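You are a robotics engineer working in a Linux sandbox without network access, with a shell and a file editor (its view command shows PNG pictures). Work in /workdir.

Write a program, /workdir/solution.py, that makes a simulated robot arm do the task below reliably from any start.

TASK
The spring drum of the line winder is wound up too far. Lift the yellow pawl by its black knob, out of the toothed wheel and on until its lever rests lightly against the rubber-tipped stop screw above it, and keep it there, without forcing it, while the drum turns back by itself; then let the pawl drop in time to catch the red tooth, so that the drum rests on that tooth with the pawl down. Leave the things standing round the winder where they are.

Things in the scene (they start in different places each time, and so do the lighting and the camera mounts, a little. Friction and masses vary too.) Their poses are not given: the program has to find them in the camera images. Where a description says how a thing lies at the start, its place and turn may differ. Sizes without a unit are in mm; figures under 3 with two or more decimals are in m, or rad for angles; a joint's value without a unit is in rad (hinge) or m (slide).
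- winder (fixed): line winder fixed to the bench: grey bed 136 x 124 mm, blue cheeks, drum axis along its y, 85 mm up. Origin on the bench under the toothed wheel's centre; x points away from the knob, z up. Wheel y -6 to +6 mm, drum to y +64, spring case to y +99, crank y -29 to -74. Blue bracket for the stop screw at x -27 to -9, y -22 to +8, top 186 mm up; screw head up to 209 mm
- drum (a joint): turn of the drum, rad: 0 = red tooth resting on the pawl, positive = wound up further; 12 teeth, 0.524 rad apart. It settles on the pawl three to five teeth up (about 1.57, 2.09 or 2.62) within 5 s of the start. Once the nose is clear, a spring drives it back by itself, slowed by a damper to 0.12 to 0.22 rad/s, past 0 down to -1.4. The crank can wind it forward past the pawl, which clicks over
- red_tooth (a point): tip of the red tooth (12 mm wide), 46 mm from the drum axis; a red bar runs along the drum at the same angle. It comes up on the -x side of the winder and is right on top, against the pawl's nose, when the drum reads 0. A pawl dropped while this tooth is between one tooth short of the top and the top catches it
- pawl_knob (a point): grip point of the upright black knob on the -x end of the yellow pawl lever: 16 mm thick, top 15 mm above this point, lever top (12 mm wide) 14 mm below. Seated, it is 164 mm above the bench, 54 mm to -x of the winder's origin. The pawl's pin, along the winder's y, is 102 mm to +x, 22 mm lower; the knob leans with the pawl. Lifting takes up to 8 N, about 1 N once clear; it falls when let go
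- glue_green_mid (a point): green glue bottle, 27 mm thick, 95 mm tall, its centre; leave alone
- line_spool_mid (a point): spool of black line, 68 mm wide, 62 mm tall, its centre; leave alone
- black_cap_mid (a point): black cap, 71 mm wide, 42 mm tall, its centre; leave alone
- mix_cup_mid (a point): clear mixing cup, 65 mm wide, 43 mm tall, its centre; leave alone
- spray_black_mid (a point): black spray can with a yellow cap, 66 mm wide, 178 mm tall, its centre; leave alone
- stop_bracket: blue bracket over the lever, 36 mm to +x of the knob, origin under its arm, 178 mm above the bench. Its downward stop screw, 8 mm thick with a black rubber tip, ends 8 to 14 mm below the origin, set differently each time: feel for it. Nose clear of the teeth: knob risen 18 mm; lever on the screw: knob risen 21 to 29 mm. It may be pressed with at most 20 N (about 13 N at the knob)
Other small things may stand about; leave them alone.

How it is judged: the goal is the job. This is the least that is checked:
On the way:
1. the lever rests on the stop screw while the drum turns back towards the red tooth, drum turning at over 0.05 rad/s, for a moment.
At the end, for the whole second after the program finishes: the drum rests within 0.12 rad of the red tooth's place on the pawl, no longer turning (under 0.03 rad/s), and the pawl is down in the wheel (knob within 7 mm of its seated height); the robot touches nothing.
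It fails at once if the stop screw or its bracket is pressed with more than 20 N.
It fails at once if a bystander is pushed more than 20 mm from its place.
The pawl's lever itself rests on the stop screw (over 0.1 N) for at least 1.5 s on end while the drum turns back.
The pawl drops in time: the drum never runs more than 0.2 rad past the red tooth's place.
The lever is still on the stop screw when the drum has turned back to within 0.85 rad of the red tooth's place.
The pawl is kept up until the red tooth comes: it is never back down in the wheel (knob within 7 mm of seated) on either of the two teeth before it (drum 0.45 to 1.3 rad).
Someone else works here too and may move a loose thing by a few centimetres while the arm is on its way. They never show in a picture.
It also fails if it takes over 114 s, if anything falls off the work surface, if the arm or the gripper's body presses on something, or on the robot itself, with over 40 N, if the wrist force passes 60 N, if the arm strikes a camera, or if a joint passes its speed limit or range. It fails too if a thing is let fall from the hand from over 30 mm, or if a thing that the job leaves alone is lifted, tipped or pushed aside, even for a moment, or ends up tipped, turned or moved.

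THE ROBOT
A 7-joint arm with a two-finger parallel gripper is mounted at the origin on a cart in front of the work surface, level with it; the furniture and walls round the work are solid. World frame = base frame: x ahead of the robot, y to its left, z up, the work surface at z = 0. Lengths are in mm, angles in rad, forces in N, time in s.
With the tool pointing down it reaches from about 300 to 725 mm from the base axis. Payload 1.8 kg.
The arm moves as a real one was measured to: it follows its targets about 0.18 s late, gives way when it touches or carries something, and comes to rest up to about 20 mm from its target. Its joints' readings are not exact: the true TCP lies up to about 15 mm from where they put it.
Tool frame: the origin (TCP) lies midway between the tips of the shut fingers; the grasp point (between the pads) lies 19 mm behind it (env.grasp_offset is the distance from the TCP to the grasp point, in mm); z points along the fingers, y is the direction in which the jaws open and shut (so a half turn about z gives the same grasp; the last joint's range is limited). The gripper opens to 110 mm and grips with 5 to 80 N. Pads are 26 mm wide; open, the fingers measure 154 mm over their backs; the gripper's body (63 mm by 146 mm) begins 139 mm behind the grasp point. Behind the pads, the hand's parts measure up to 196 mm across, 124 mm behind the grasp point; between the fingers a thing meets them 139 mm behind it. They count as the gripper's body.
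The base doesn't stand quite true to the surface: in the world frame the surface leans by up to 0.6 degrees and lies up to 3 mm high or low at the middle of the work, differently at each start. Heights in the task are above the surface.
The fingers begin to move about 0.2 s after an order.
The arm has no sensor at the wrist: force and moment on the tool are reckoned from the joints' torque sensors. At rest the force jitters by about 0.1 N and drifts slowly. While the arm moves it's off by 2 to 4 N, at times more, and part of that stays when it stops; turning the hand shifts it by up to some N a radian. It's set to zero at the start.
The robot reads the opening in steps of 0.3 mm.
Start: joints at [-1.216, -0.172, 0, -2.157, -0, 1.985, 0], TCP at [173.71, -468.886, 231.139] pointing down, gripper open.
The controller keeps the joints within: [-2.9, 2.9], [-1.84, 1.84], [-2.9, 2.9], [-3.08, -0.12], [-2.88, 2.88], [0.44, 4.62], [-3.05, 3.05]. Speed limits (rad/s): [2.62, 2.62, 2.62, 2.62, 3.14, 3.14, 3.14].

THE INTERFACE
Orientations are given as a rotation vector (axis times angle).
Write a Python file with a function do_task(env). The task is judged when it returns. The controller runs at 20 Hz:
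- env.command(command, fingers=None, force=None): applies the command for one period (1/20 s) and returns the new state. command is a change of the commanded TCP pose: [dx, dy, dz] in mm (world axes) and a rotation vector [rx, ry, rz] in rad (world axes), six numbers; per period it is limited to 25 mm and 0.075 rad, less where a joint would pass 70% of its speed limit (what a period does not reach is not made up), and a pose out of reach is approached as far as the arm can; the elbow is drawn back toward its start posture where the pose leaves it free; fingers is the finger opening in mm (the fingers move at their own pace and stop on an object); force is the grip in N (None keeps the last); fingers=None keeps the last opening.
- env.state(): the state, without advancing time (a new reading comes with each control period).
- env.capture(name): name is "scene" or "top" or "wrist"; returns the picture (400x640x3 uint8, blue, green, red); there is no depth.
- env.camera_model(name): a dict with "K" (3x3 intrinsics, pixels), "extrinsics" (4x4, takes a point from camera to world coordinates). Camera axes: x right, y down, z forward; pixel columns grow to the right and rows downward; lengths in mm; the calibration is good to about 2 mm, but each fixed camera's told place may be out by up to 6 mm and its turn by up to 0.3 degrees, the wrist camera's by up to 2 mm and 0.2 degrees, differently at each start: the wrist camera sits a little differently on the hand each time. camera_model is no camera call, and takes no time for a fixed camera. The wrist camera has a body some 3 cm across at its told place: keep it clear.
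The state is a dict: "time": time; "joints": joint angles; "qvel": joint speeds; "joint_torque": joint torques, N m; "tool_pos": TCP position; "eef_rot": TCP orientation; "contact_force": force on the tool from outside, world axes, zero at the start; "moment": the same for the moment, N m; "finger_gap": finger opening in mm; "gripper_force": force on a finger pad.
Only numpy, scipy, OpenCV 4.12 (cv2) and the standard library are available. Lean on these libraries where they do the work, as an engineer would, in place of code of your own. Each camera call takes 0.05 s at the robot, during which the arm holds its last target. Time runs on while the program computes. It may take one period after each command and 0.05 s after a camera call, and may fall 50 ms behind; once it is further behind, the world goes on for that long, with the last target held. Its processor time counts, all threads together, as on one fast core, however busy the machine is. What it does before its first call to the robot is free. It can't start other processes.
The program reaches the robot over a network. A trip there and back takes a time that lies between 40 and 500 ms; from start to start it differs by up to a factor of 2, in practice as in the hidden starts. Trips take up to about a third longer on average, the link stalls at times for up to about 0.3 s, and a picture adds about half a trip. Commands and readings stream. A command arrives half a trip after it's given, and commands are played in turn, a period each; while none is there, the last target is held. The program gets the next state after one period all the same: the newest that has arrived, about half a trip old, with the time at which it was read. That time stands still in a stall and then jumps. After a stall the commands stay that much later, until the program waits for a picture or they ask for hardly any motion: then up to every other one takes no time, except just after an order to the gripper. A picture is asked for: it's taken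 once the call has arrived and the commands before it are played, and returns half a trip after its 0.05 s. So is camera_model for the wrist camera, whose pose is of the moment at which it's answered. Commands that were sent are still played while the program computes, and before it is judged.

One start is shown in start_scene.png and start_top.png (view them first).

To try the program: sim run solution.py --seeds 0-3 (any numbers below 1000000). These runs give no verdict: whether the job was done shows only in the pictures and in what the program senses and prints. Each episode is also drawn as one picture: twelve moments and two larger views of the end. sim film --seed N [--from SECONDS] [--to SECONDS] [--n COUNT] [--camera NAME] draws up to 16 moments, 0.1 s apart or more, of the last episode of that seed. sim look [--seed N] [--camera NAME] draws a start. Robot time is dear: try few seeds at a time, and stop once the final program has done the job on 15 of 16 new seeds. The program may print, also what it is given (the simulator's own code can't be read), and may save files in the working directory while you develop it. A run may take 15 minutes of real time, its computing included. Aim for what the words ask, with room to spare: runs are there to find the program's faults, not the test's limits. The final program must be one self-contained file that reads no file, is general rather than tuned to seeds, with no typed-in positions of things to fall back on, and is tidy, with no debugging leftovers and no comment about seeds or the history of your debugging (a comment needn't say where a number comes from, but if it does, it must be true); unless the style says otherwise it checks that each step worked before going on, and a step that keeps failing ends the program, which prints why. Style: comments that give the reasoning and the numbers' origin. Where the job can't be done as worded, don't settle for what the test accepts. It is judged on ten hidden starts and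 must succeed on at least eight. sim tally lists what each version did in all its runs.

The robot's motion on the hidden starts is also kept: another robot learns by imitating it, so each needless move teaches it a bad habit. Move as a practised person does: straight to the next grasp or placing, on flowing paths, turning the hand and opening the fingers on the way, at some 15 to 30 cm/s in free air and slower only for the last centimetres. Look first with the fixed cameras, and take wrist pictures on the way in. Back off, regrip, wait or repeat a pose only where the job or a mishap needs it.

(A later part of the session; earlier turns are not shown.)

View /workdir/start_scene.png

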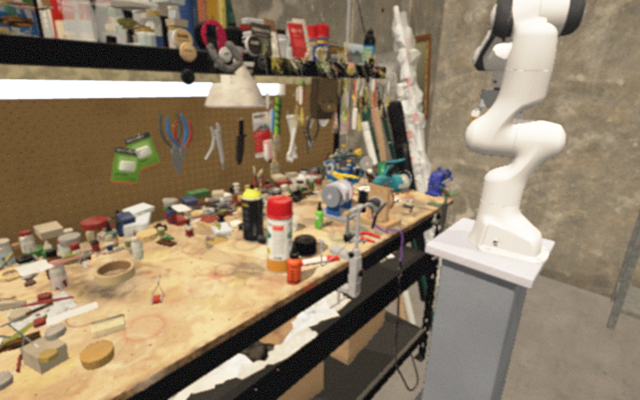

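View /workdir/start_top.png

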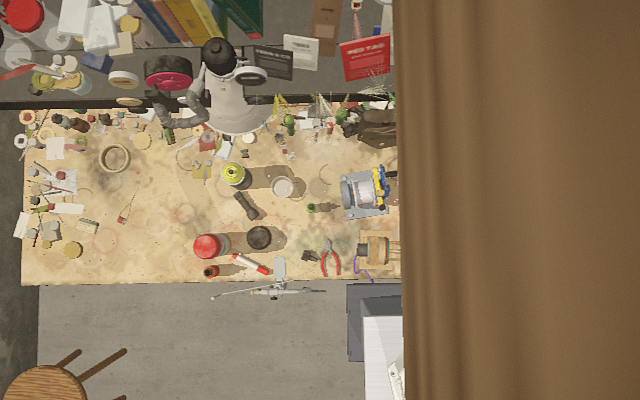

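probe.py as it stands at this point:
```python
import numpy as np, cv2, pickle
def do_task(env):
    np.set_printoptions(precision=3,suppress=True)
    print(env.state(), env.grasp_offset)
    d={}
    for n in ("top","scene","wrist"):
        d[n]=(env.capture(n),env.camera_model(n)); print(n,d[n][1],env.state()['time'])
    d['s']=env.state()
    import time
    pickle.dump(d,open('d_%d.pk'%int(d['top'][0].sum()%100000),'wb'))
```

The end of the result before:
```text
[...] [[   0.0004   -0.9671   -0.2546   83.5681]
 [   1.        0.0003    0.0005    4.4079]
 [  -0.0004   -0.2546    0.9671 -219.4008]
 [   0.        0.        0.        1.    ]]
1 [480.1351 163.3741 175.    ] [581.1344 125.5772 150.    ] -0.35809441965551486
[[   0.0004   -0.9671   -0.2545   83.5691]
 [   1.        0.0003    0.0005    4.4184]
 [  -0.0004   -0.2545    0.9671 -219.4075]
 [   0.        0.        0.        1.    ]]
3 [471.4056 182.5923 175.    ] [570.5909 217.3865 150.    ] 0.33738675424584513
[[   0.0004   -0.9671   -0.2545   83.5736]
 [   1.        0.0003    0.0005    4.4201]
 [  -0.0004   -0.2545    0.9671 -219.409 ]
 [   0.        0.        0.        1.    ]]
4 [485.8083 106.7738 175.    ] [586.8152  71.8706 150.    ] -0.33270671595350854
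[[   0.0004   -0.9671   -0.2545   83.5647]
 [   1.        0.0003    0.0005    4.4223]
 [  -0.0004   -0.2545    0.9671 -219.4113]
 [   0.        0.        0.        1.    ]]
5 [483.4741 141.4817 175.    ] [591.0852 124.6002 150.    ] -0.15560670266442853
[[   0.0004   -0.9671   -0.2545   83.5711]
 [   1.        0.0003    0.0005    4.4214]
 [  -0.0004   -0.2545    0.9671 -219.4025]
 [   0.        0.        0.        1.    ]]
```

```bash
cd /workdir; cat > probe.py <<'E'
import numpy as np, cv2, pickle
from scipy.spatial.transform import Rotation as R
K=np.array([460,196,164.]); YAW=-0.16
def do_task(env):
    np.set_printoptions(precision=2,suppress=True,linewidth=200)
    s=env.state(); P=[s['tool_pos'].copy(),R.from_rotvec(s['eef_rot'])]; log=[]; pics=[]
    Rz=R.from_euler('z',YAW)
    def go(p,r,T,wait=14,f=None):
        p0,r0=P; d=(r*r0.inv()).as_rotvec(); n=int(T*20)
        for i in range(1,n+1+wait):
            u=min(i/n,1);u=u**3*(10-15*u+6*u*u)
            q=p0+(p-p0)*u; rr=R.from_rotvec(d*u)*r0
            s=env.command(np.r_[q-P[0],(rr*P[1].inv()).as_rotvec()],fingers=f);P[:]=q,rr
            log.append((q,rr.as_rotvec(),s))
        print('%.2f'%s['time'],p,s['tool_pos']-p,(R.from_rotvec(s['eef_rot'])*r.inv()).as_rotvec()*1000,s['contact_force'],s['joints'])
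    def pic():
        im=env.capture('wrist'); s=env.state(); m=env.camera_model('wrist'); pics.append((im,m,s))
    def ori(pitch=0,roll=0): return Rz*R.from_euler('y',pitch)*R.from_euler('x',np.pi+roll)
    go(np.array([300,-200,340.]),R.from_euler('z',-.6)*R.from_euler('x',np.pi),1.6,0,40)
    go(K+[0,0,150],ori(),2); pic()
    go(K+[0,0,90],ori(),1); pic()
    go(K+[0,0,40],ori(),1); pic()
    go(K+Rz.apply([-70,20,40]),ori(-.7),2); pic()
    go(K+Rz.apply([-100,20,-10]),ori(-1.0),2); pic()
    go(K+Rz.apply([-20,50,90]),ori(0,-.5),2); pic()
    go(K+Rz.apply([-20,-50,90]),ori(0,.5),2); pic()
    pickle.dump((log,pics),open('data/e0.pk','wb'))
    for i,p in enumerate(pics): cv2.imwrite(f'data/e0_{i}.png',p[0])
E
sim run probe.py --seeds 0
python3 -c "
import cv2,numpy as np
L=[cv2.resize(cv2.imread(f'data/e0_{i}.png'),None,fx=1.5,fy=1.5,interpolation=cv2.INTER_CUBIC) for i in range(7)]
L.append(L[0]*0)
cv2.imwrite('w.png',np.vstack([np.hstack(L[0:2]),np.hstack(L[2:4])]));cv2.imwrite('s.png',np.vstack([np.hstack(L[4:6]),np.hstack(L[6:8])]))"
```

View /workdir/w.png

View /workdir/s.png

```text
seed 0: ran (24.03 s, 0.06 s of it while the program computed)
  peaks (forces smoothed over 0.04 s; joint_speed as a share of its limit): {'wrist_N': 3.65, 'joint_speed': 0.52}
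  printed:
    1.49 [ 300. -200.  340.] [ -7.24 -36.78  -7.46] [-14.43   3.53 -89.26] [-4.09  0.19 -1.06] [-0.91 -0.59  0.18 -2.27  0.09  1.69 -0.08]
    4.19 [460. 196. 314.] [-6.55 -3.14 -0.99] [ 0.36  9.29 15.97] [-9.6  -1.92 -1.73] [-0.13 -0.24  0.47 -1.98  0.11  1.76  0.45]
    6.50 [460. 196. 254.] [-3.34 -0.17  2.39] [ 2.44 18.8  17.25] [-7.66 -1.4  -0.95] [ 0.11 -0.18  0.27 -2.09  0.06  1.9   0.5 ]
    8.78 [460. 196. 204.] [-3.21 -0.35  1.7 ] [ 1.39 19.27 16.57] [-8.77 -2.55  1.66] [ 0.24 -0.15  0.16 -2.19  0.03  2.03  0.52]
    12.09 [394.08 226.9  204.  ] [-2.71  0.17 -2.39] [-21.88  21.25   1.36] [-5.79 -1.77 -6.43] [ 0.32 -0.71  0.52 -2.87 -0.44  2.59  1.29]
    15.39 [364.46 231.68 154.  ] [-1.72 12.68  4.73] [ 3.11 14.4   1.68] [-4.89 -4.94 -7.01] [ 0.2  -0.77  0.99 -2.99 -0.81  2.71  2.01]
    18.69 [448.22 248.55 254.  ] [ 5.79 -0.53 -4.12] [ -3.69 -31.51  -1.11] [-7.99 -5.07 -2.87] [ 0.51  0.24  0.25 -1.63 -0.38  1.47  0.97]
    22.00 [432.29 149.82 254.  ] [-0.1  -4.29 -1.34] [-18.47  23.14   1.55] [-7.71 -0.69  1.16] [ 0.39 -0.46 -0.34 -2.45  0.37  2.09  0.07]
seed 0 drawn, picture: /workdir/pics/film_7_0.png
1 run
```

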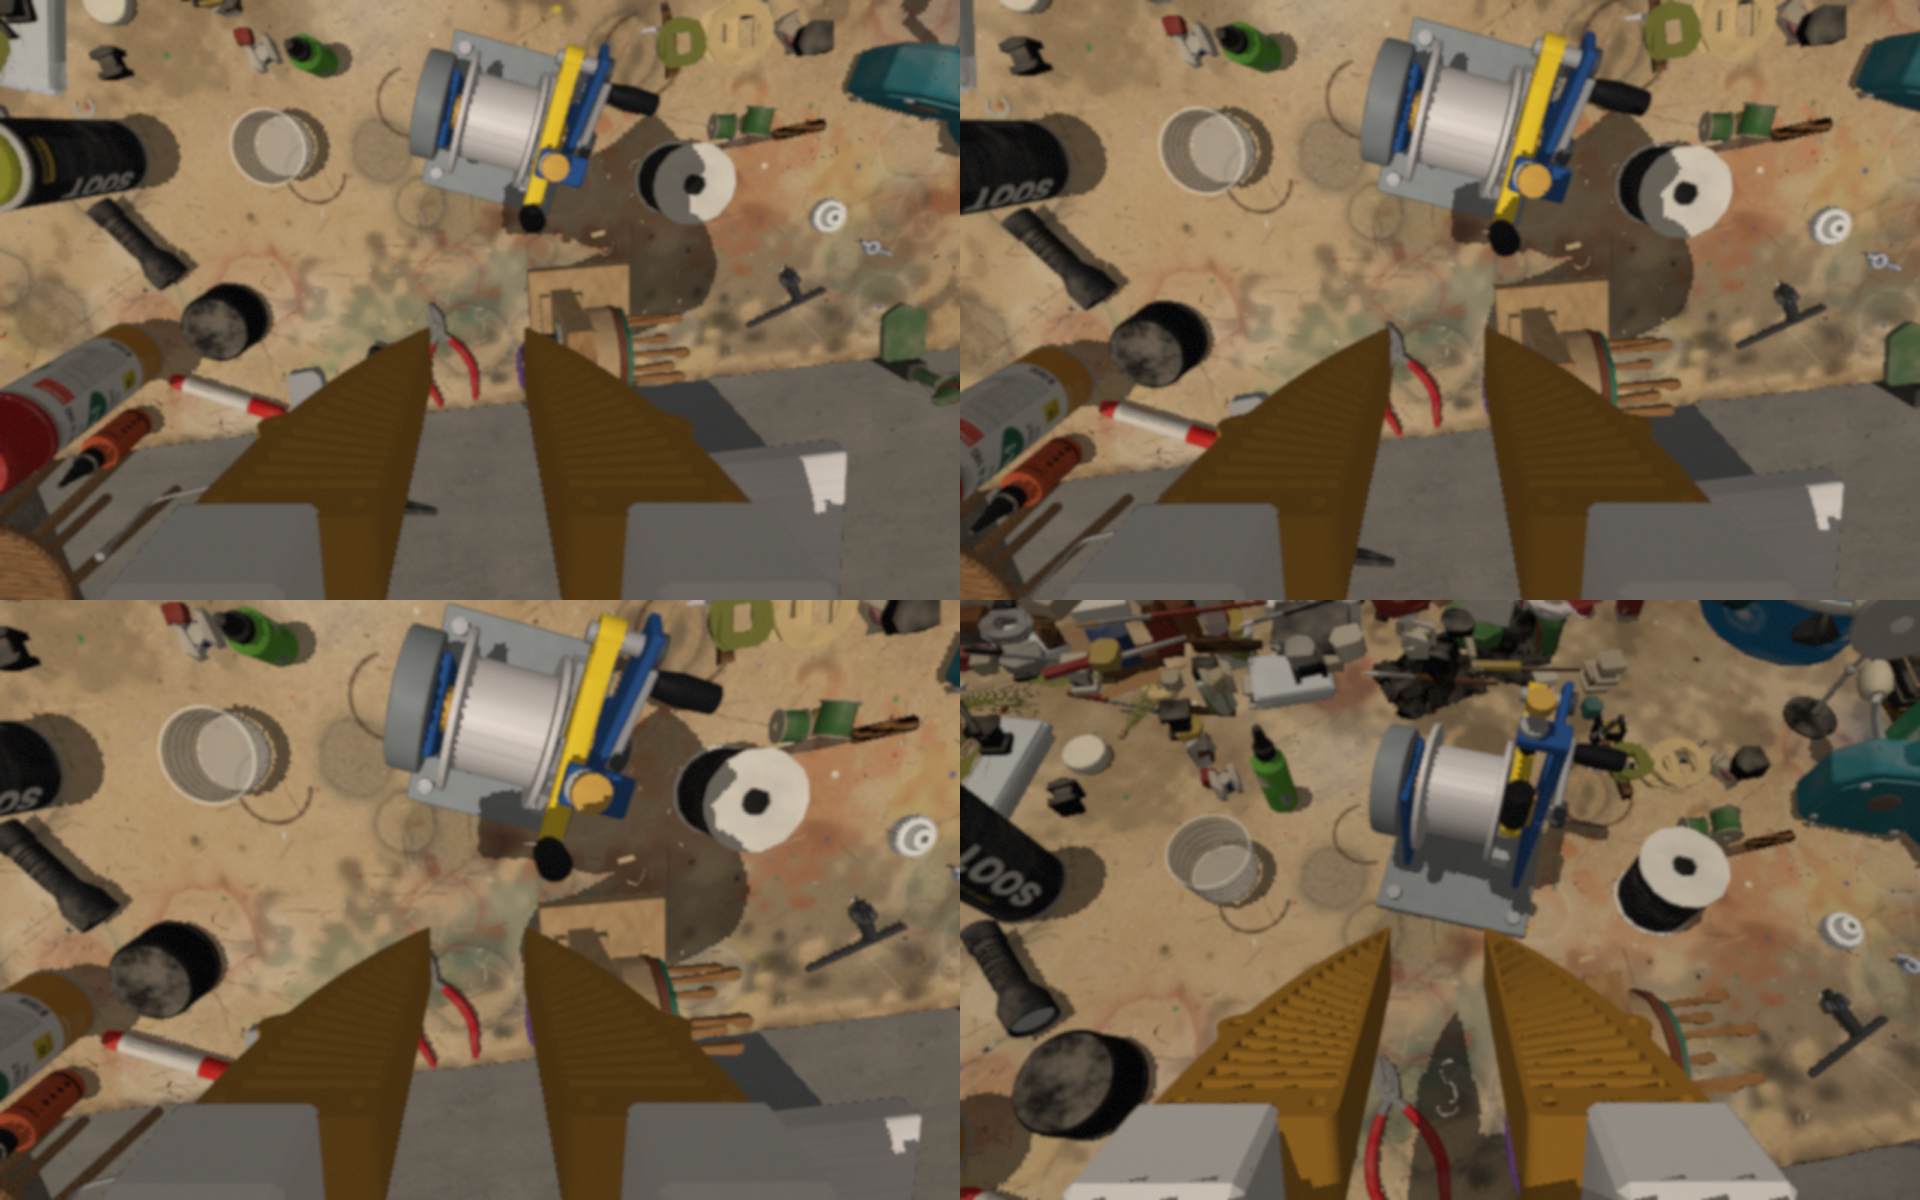

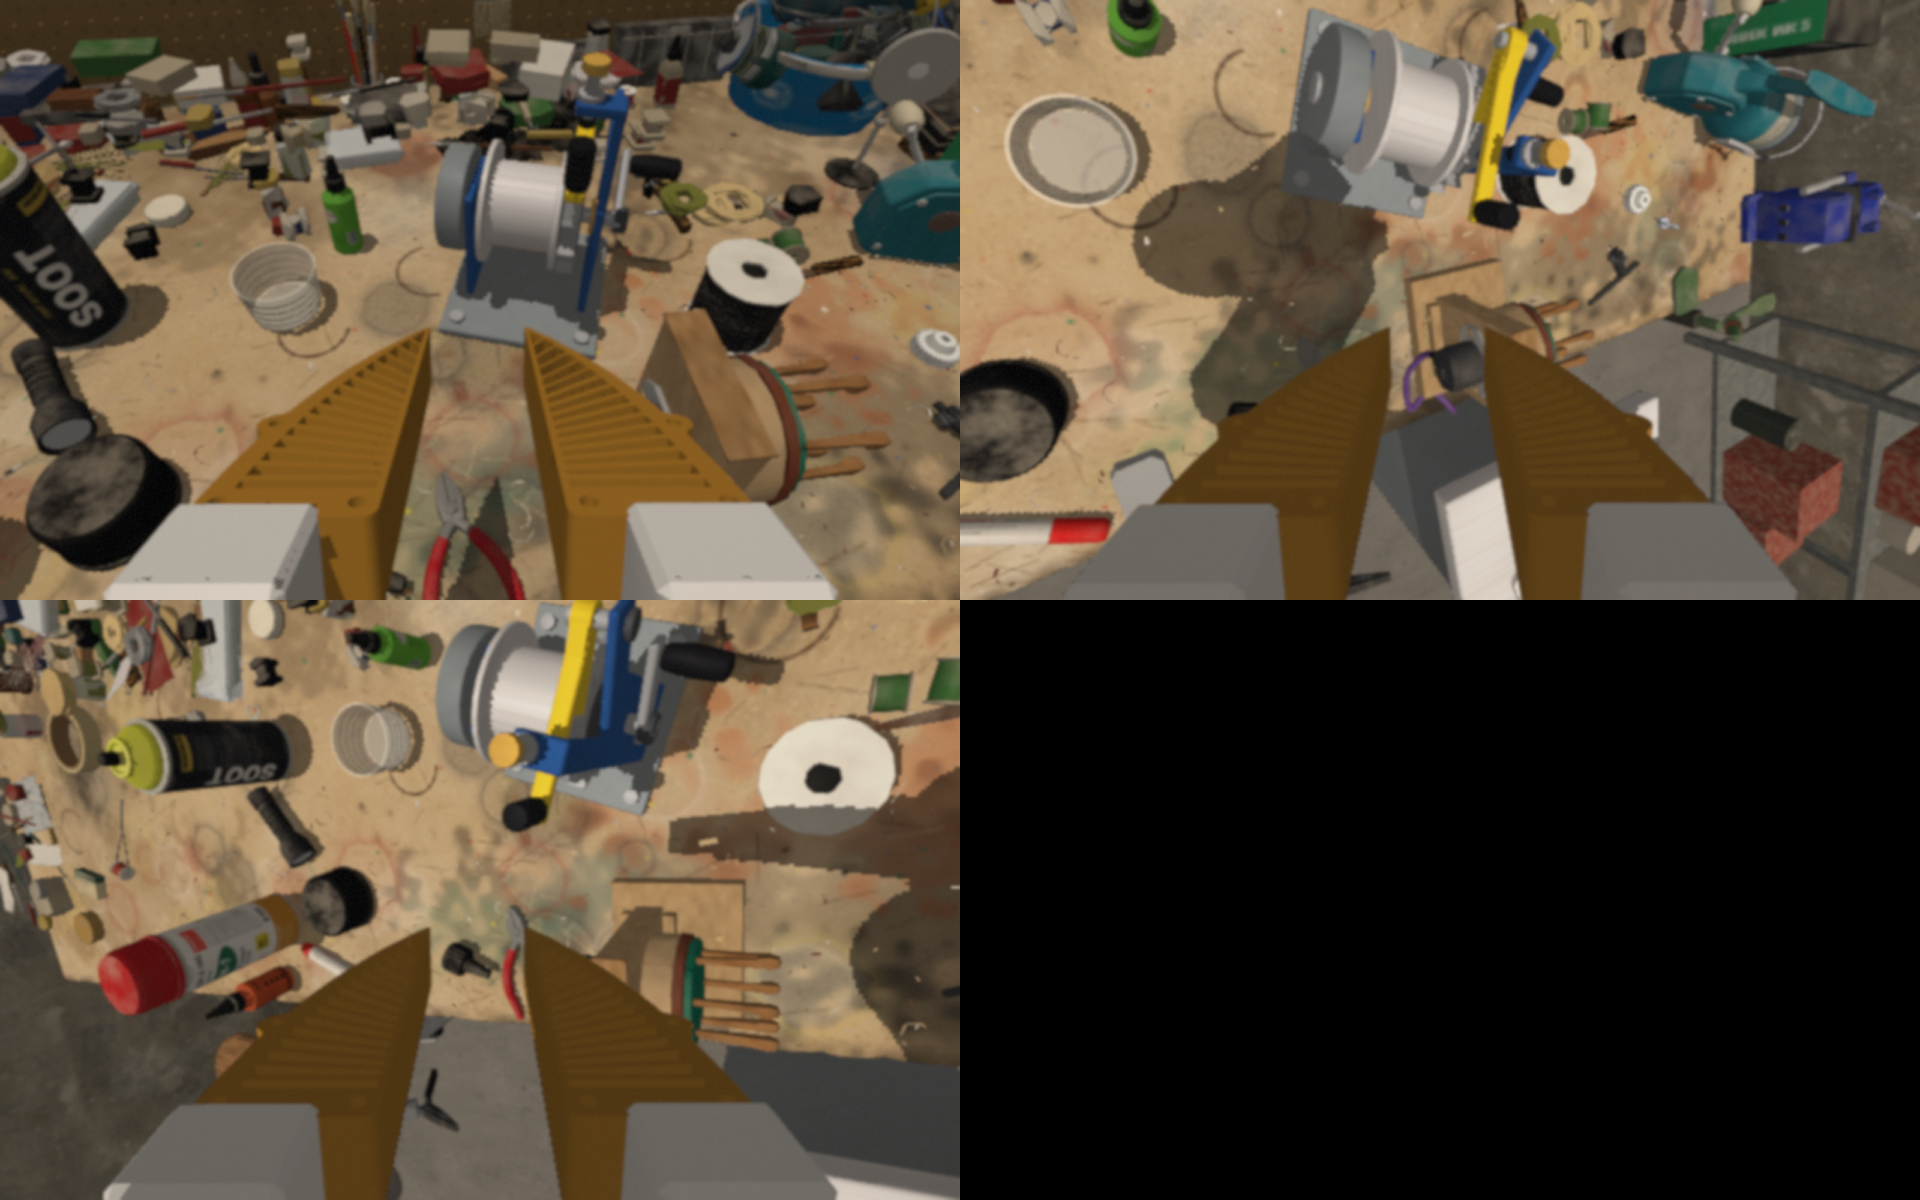

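```bash
cd /workdir; python3 -c "
import cv2,numpy as np
C={2:(245,0),3:(250,30),4:(260,25),5:(205,0),6:(280,0),1:(250,0)}
L=[cv2.resize(cv2.imread(f'data/e0_{i}.png')[y:y+220,x:x+220],None,fx=4,fy=4,interpolation=cv2.INTER_CUBIC) for i,(x,y) in C.items()]
L=[(255*(l/255)**.7).astype('uint8') for l in L]
cv2.imwrite('w.png',np.vstack([np.hstack(L[0:2]),np.hstack(L[2:4])]));cv2.imwrite('s.png',np.hstack(L[4:6]))"
```

View /workdir/w.png

View /workdir/s.png

View /workdir/pics/film_7_0.png

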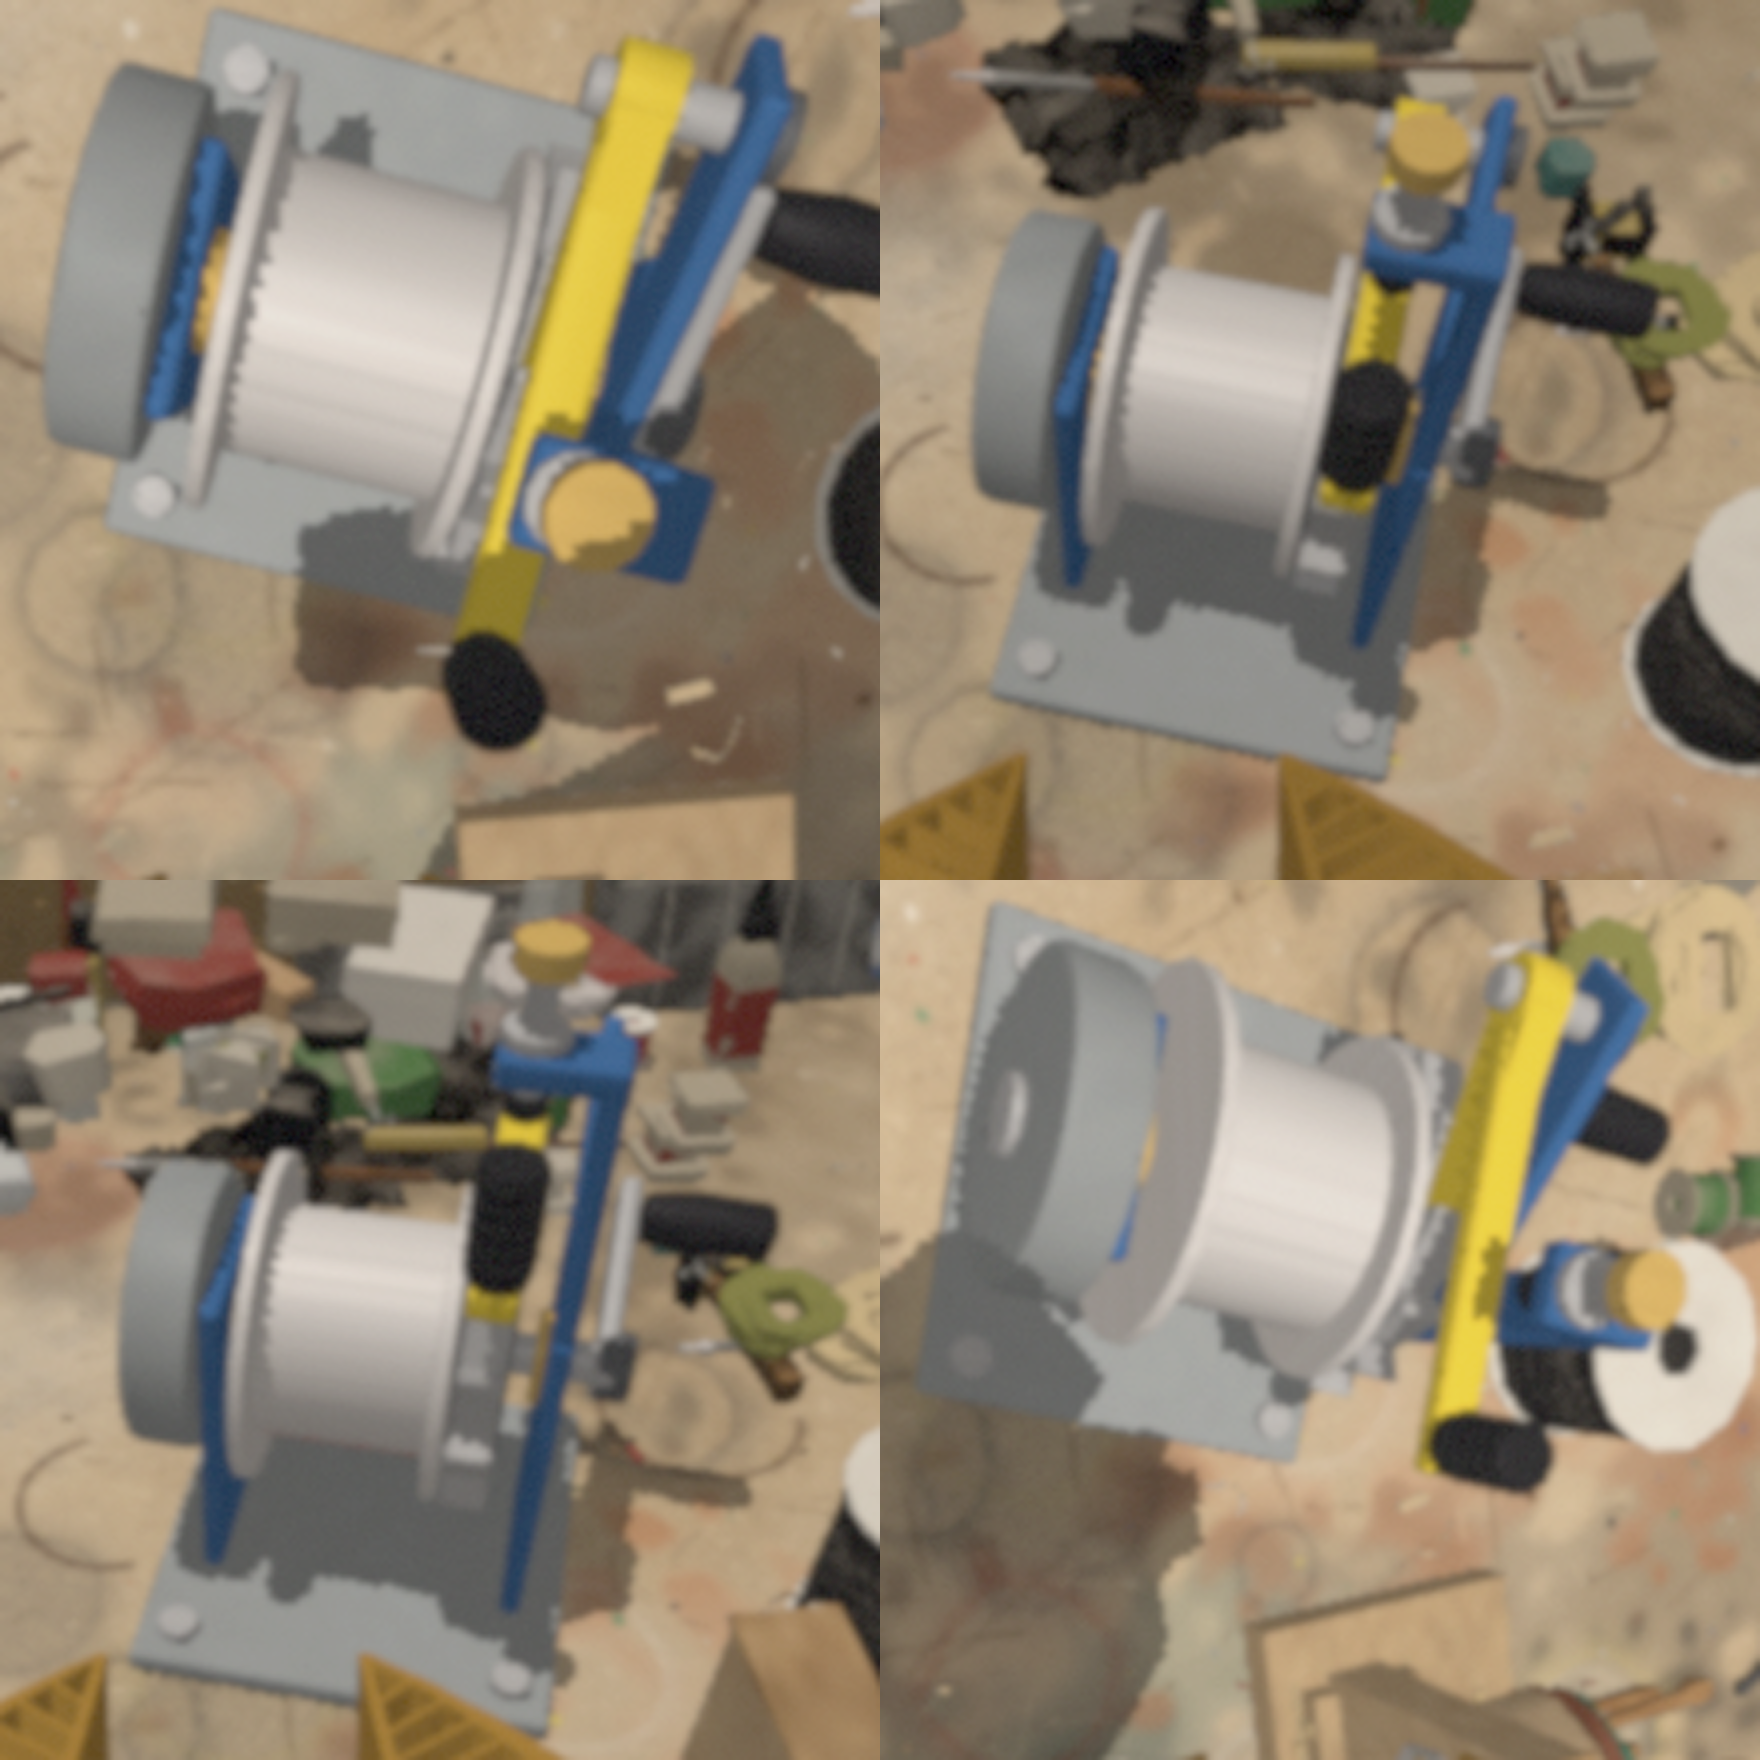

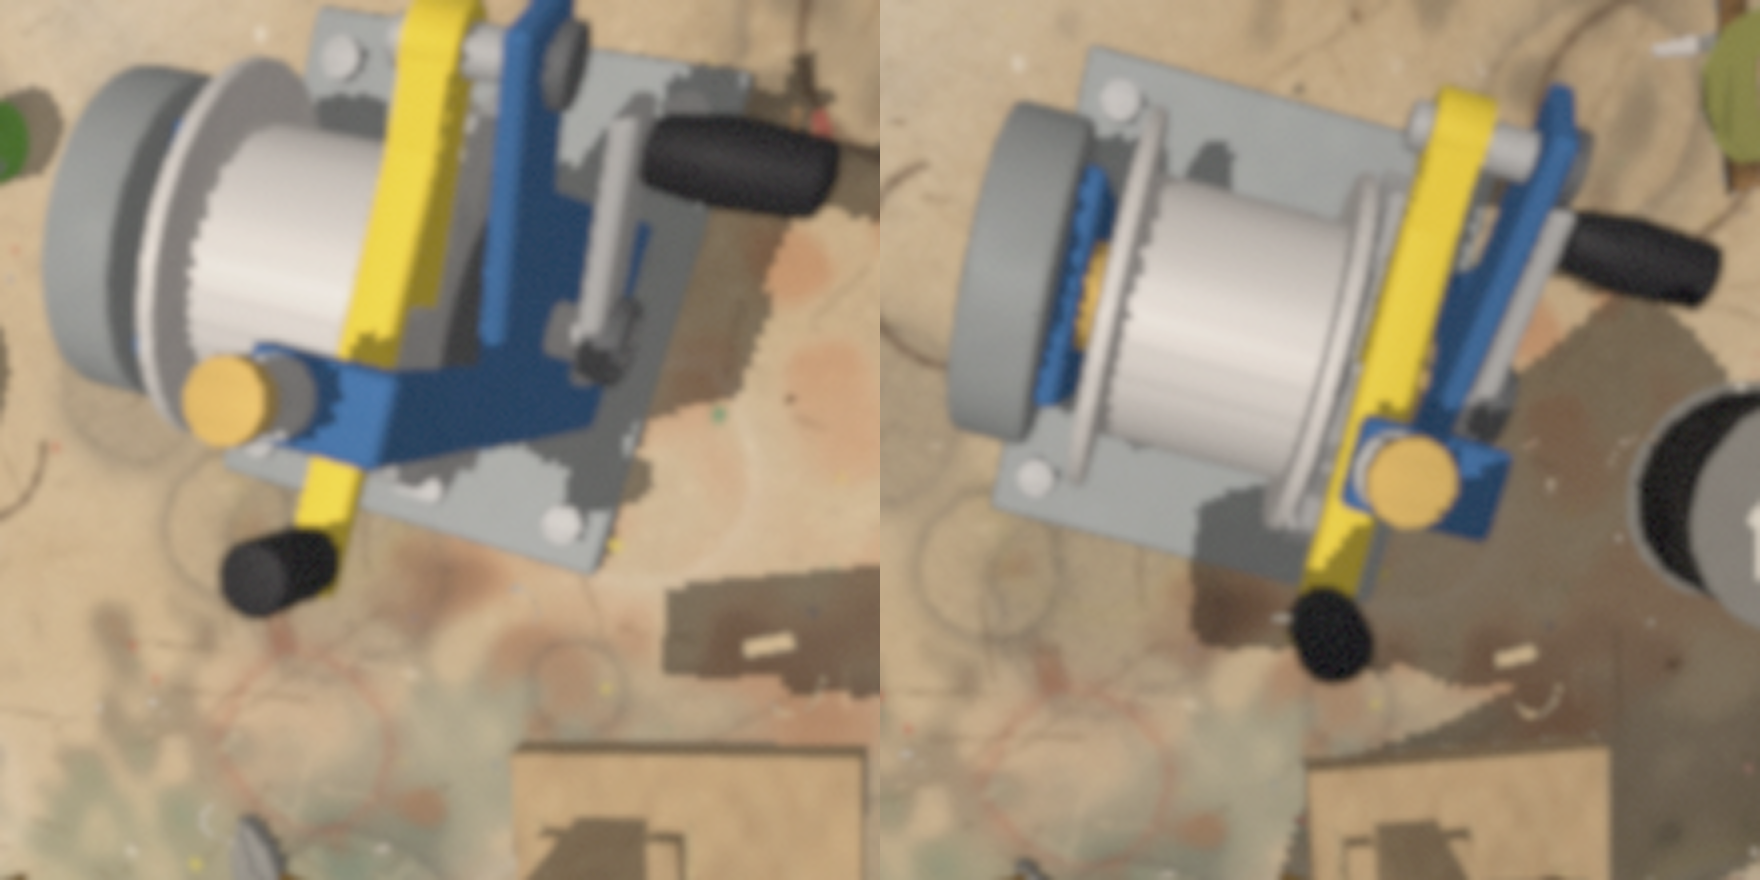

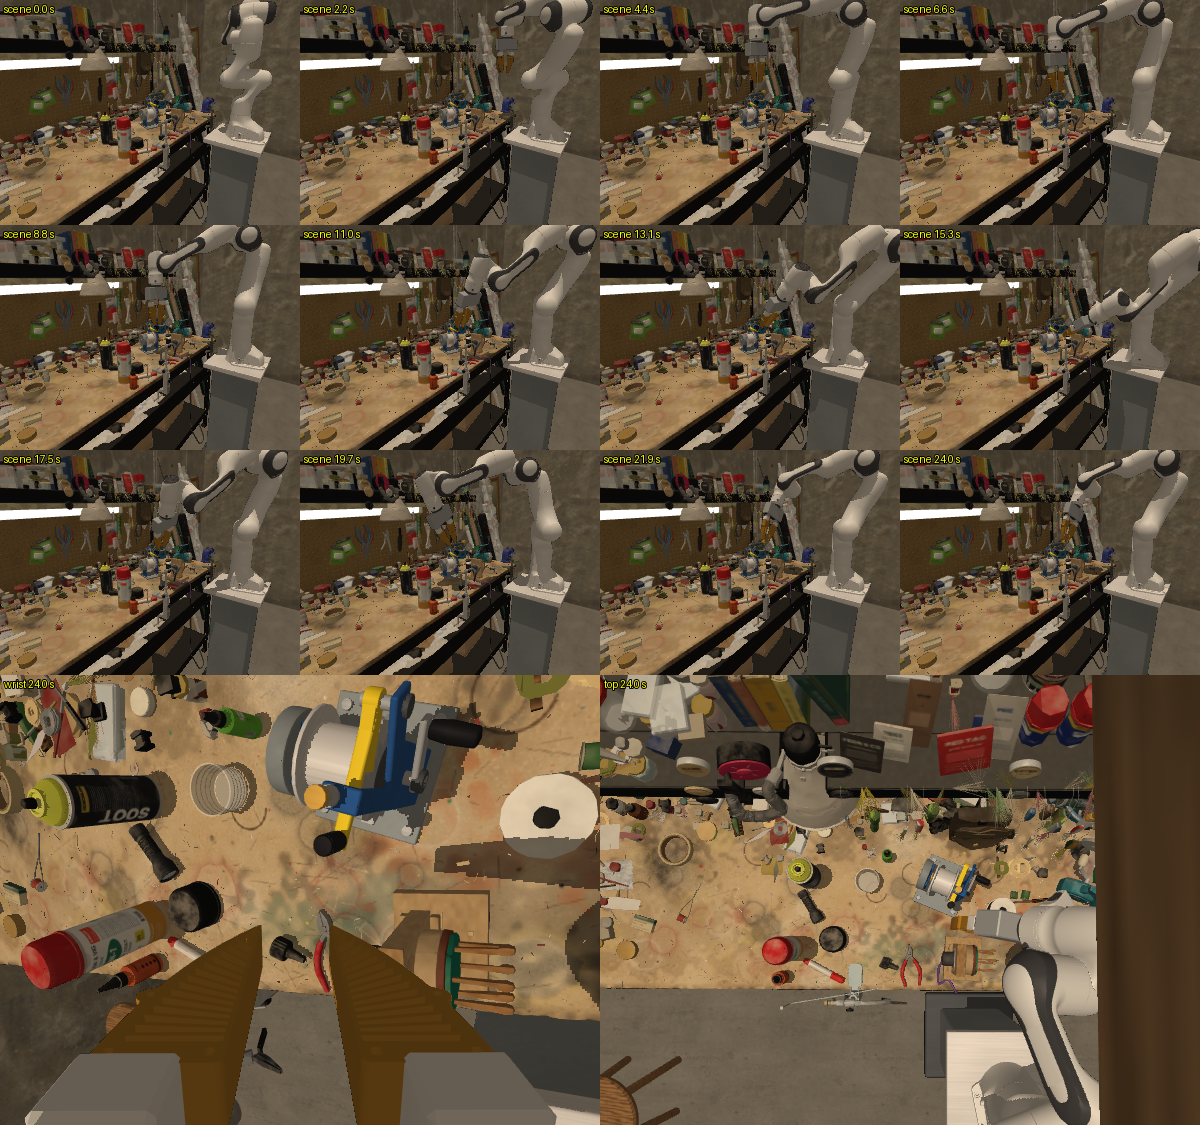

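```bash
cd /workdir; cat > ba.py <<'E'
import pickle,numpy as np,cv2
from scipy.spatial.transform import Rotation as R
from scipy.optimize import least_squares
np.set_printoptions(precision=2,suppress=True,linewidth=200)
log,pics=pickle.load(open('data/e0.pk','rb'))
O={2:((245,0),(0,0),dict(A=(214,10),B=(106,524),bA=(246,68),bB=(153,495),H=(601,515),k1=(714,481),k2=(683,582),k4=(537,435),N=(499,703))),
3:((250,30),(880,0),dict(B=(993,690),C=(1386,774),bB=(1036,655),bC=(1354,726),H=(1428,143),k2=(1508,259),k3=(1368,250),N=(1374,393))),
4:((260,25),(0,880),dict(B=(133,1655),C=(546,1727),bB=(178,1618),bC=(511,1675),H=(552,940),k2=(634,1070),k3=(497,1060),N=(513,1168))),
5:((205,0),(880,880),dict(A=(994,903),B=(917,1385),C=(1294,1461),bB=(971,1355),bC=(1276,1421),H=(1654,1289),N=(1523,1457),k2=(1648,1345))),
6:((280,0),(0,0),dict(A=(321,8),D=(752,73),C=(598,571),B=(226,461),bA=(341,56),bC=(561,524),H=(222,401),N=(256,580),k1=(396,374),k2=(372,468),k4=(255,343))),
1:((250,0),(880,0),dict(A=(1091,45),B=(993,505),bA=(1120,99),bB=(1035,478),H=(1412,483),k1=(1510,454),k2=(1484,541),k4=(1368,419),N=(1334,642)))}
def pts(g):
    x0,y0,zb,zh,zo,m,L,W=g
    return dict(A=(x0+L,y0+W,zb),B=(x0,y0+W,zb),C=(x0,y0,zb),D=(x0+L,y0,zb),bA=(x0+L-m,y0+W-m,zo),bB=(x0+m,y0+W-m,zo),bC=(x0+m,y0+m,zo),H=(-18,0,zh),N=(-54,0,179),k1=(-9,-22,186),k2=(-27,-22,186),k3=(-27,8,186),k4=(-9,8,186))
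def cam(p,j,i):
    T=np.eye(4);T[:3,:3]=R.from_rotvec([p[4],p[5],p[3]]).as_matrix();T[:3,3]=p[:3]
    D=np.eye(4);d=p[14+6*j:20+6*j];D[:3,:3]=R.from_rotvec(d[3:]).as_matrix();D[:3,3]=d[:3]
    return np.linalg.inv(pics[i][1]['extrinsics']@D)@T
def res(p):
    P=pts(p[6:14]);r=[]
    for j,(i,(o,q,ob)) in enumerate(O.items()):
        M=cam(p,j,i)
        for n,uv in ob.items():
            c=pics[i][1]['K']@(M@np.r_[P[n],1])[:3]
            r+=list((c[:2]/c[2]-((np.array(uv)-q+.5)/4-.5+o))/.4)
    return np.r_[r,(p[14:].reshape(-1,6)/[3,3,3,.006,.006,.006]).ravel(),p[4:6]/.02]
s=least_squares(res,np.r_[530,140,0,-.36,0,0,-68,-30,6,207,9,10,136,124,np.zeros(36)],x_scale='jac')
print(s.x[:6],s.x[3:6]*1000,s.x[6:14],s.x[14:].reshape(-1,6)*[1,1,1,1e3,1e3,1e3],np.std(s.fun[:-38])*.4,sep='\n')
pickle.dump({i:(cam(s.x,j,i),O[i][0]) for j,i in enumerate(O)},open('data/cams.pk','wb'))
for im,m,st in pics:
    T=np.eye(4);T[:3,:3]=R.from_rotvec(st['eef_rot']).as_matrix();T[:3,3]=st['tool_pos'];print((np.linalg.inv(T)@m['extrinsics'])[:3,3])
E
python3 ba.py
cat > ov.py <<'E'
import pickle,numpy as np,cv2
log,pics=pickle.load(open('data/e0.pk','rb'));C=pickle.load(open('data/cams.pk','rb'))
def bp(i,uv,q,ax,val):
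    M,o=C[i];Mi=np.linalg.inv(M);u=(np.array(uv)-q+.5)/4-.5+o
    d=Mi[:3,:3]@np.linalg.inv(pics[i][1]['K'])@np.r_[u,1];return (Mi[:3,3]+d*(val-Mi[ax,3])/d[ax]).round(1)
print('lever +y face, view 5')
for uv in [(1420,1468),(1432,1470),(1432,1200),(1458,1207),(1464,1215),(1505,985),(1525,957),(1505,1150),(1526,1020)]: print(uv,bp(5,uv,(880,880),1,6))
print('lever -y face, view 6')
for uv in [(432,305),(408,312),(460,40),(440,130),(385,330),(350,480),(335,592)]: print(uv,bp(6,uv,(0,0),1,-6))
E
python3 ov.py
```

```text
[536.44 134.03  -1.66  -0.39  -0.01  -0.02]
[-387.06   -7.7   -18.64]
[-68.2  -33.52  -0.37 209.64   5.84  12.11 137.66 125.97]
[[-3.33  0.55 -0.69  2.21  1.5  -1.92]
 [ 2.49  1.21  4.81 -5.14  9.13  8.63]
 [ 7.36 -3.45  0.49 -4.37  8.38  8.86]
 [-2.38  3.28  1.91 -0.99 -6.39 -6.11]
 [-2.2  -0.19 -2.26  3.56 -3.62 -5.4 ]
 [-4.07  0.94 -1.09 -0.04 -0.   -2.19]]
0.7380386659296122
[  83.71    4.26 -218.82]
[  83.49    4.33 -219.49]
[  83.53    4.36 -219.45]
[  83.89    4.71 -219.35]
[  83.28    4.45 -218.6 ]
[  83.37    4.22 -219.6 ]
[  83.49    4.52 -219.5 ]
lever +y face, view 5
(1420, 1468) [-62.    6.  146.4]
(1432, 1470) [-61.9   6.  152. ]
(1432, 1200) [  2.    6.  126.6]
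(1458, 1207) [ -0.3   6.  139.5]
(1464, 1215) [ -2.3   6.  142.9]
(1505, 985) [ 50.3   6.  140.2]
(1525, 957) [ 55.4   6.  146.4]
(1505, 1150) [ 11.7   6.  154.8]
(1526, 1020) [ 40.6   6.  152.3]
lever -y face, view 6
(432, 305) [  1.3  -6.  128.4]
(408, 312) [ -0.4  -6.  142.6]
(460, 40) [ 49.9  -6.  150.4]
(440, 130) [ 34.   -6.  149.5]
(385, 330) [ -4.1  -6.  153.7]
(350, 480) [-35.   -6.  153.4]
(335, 592) [-60.8  -6.  146. ]
```

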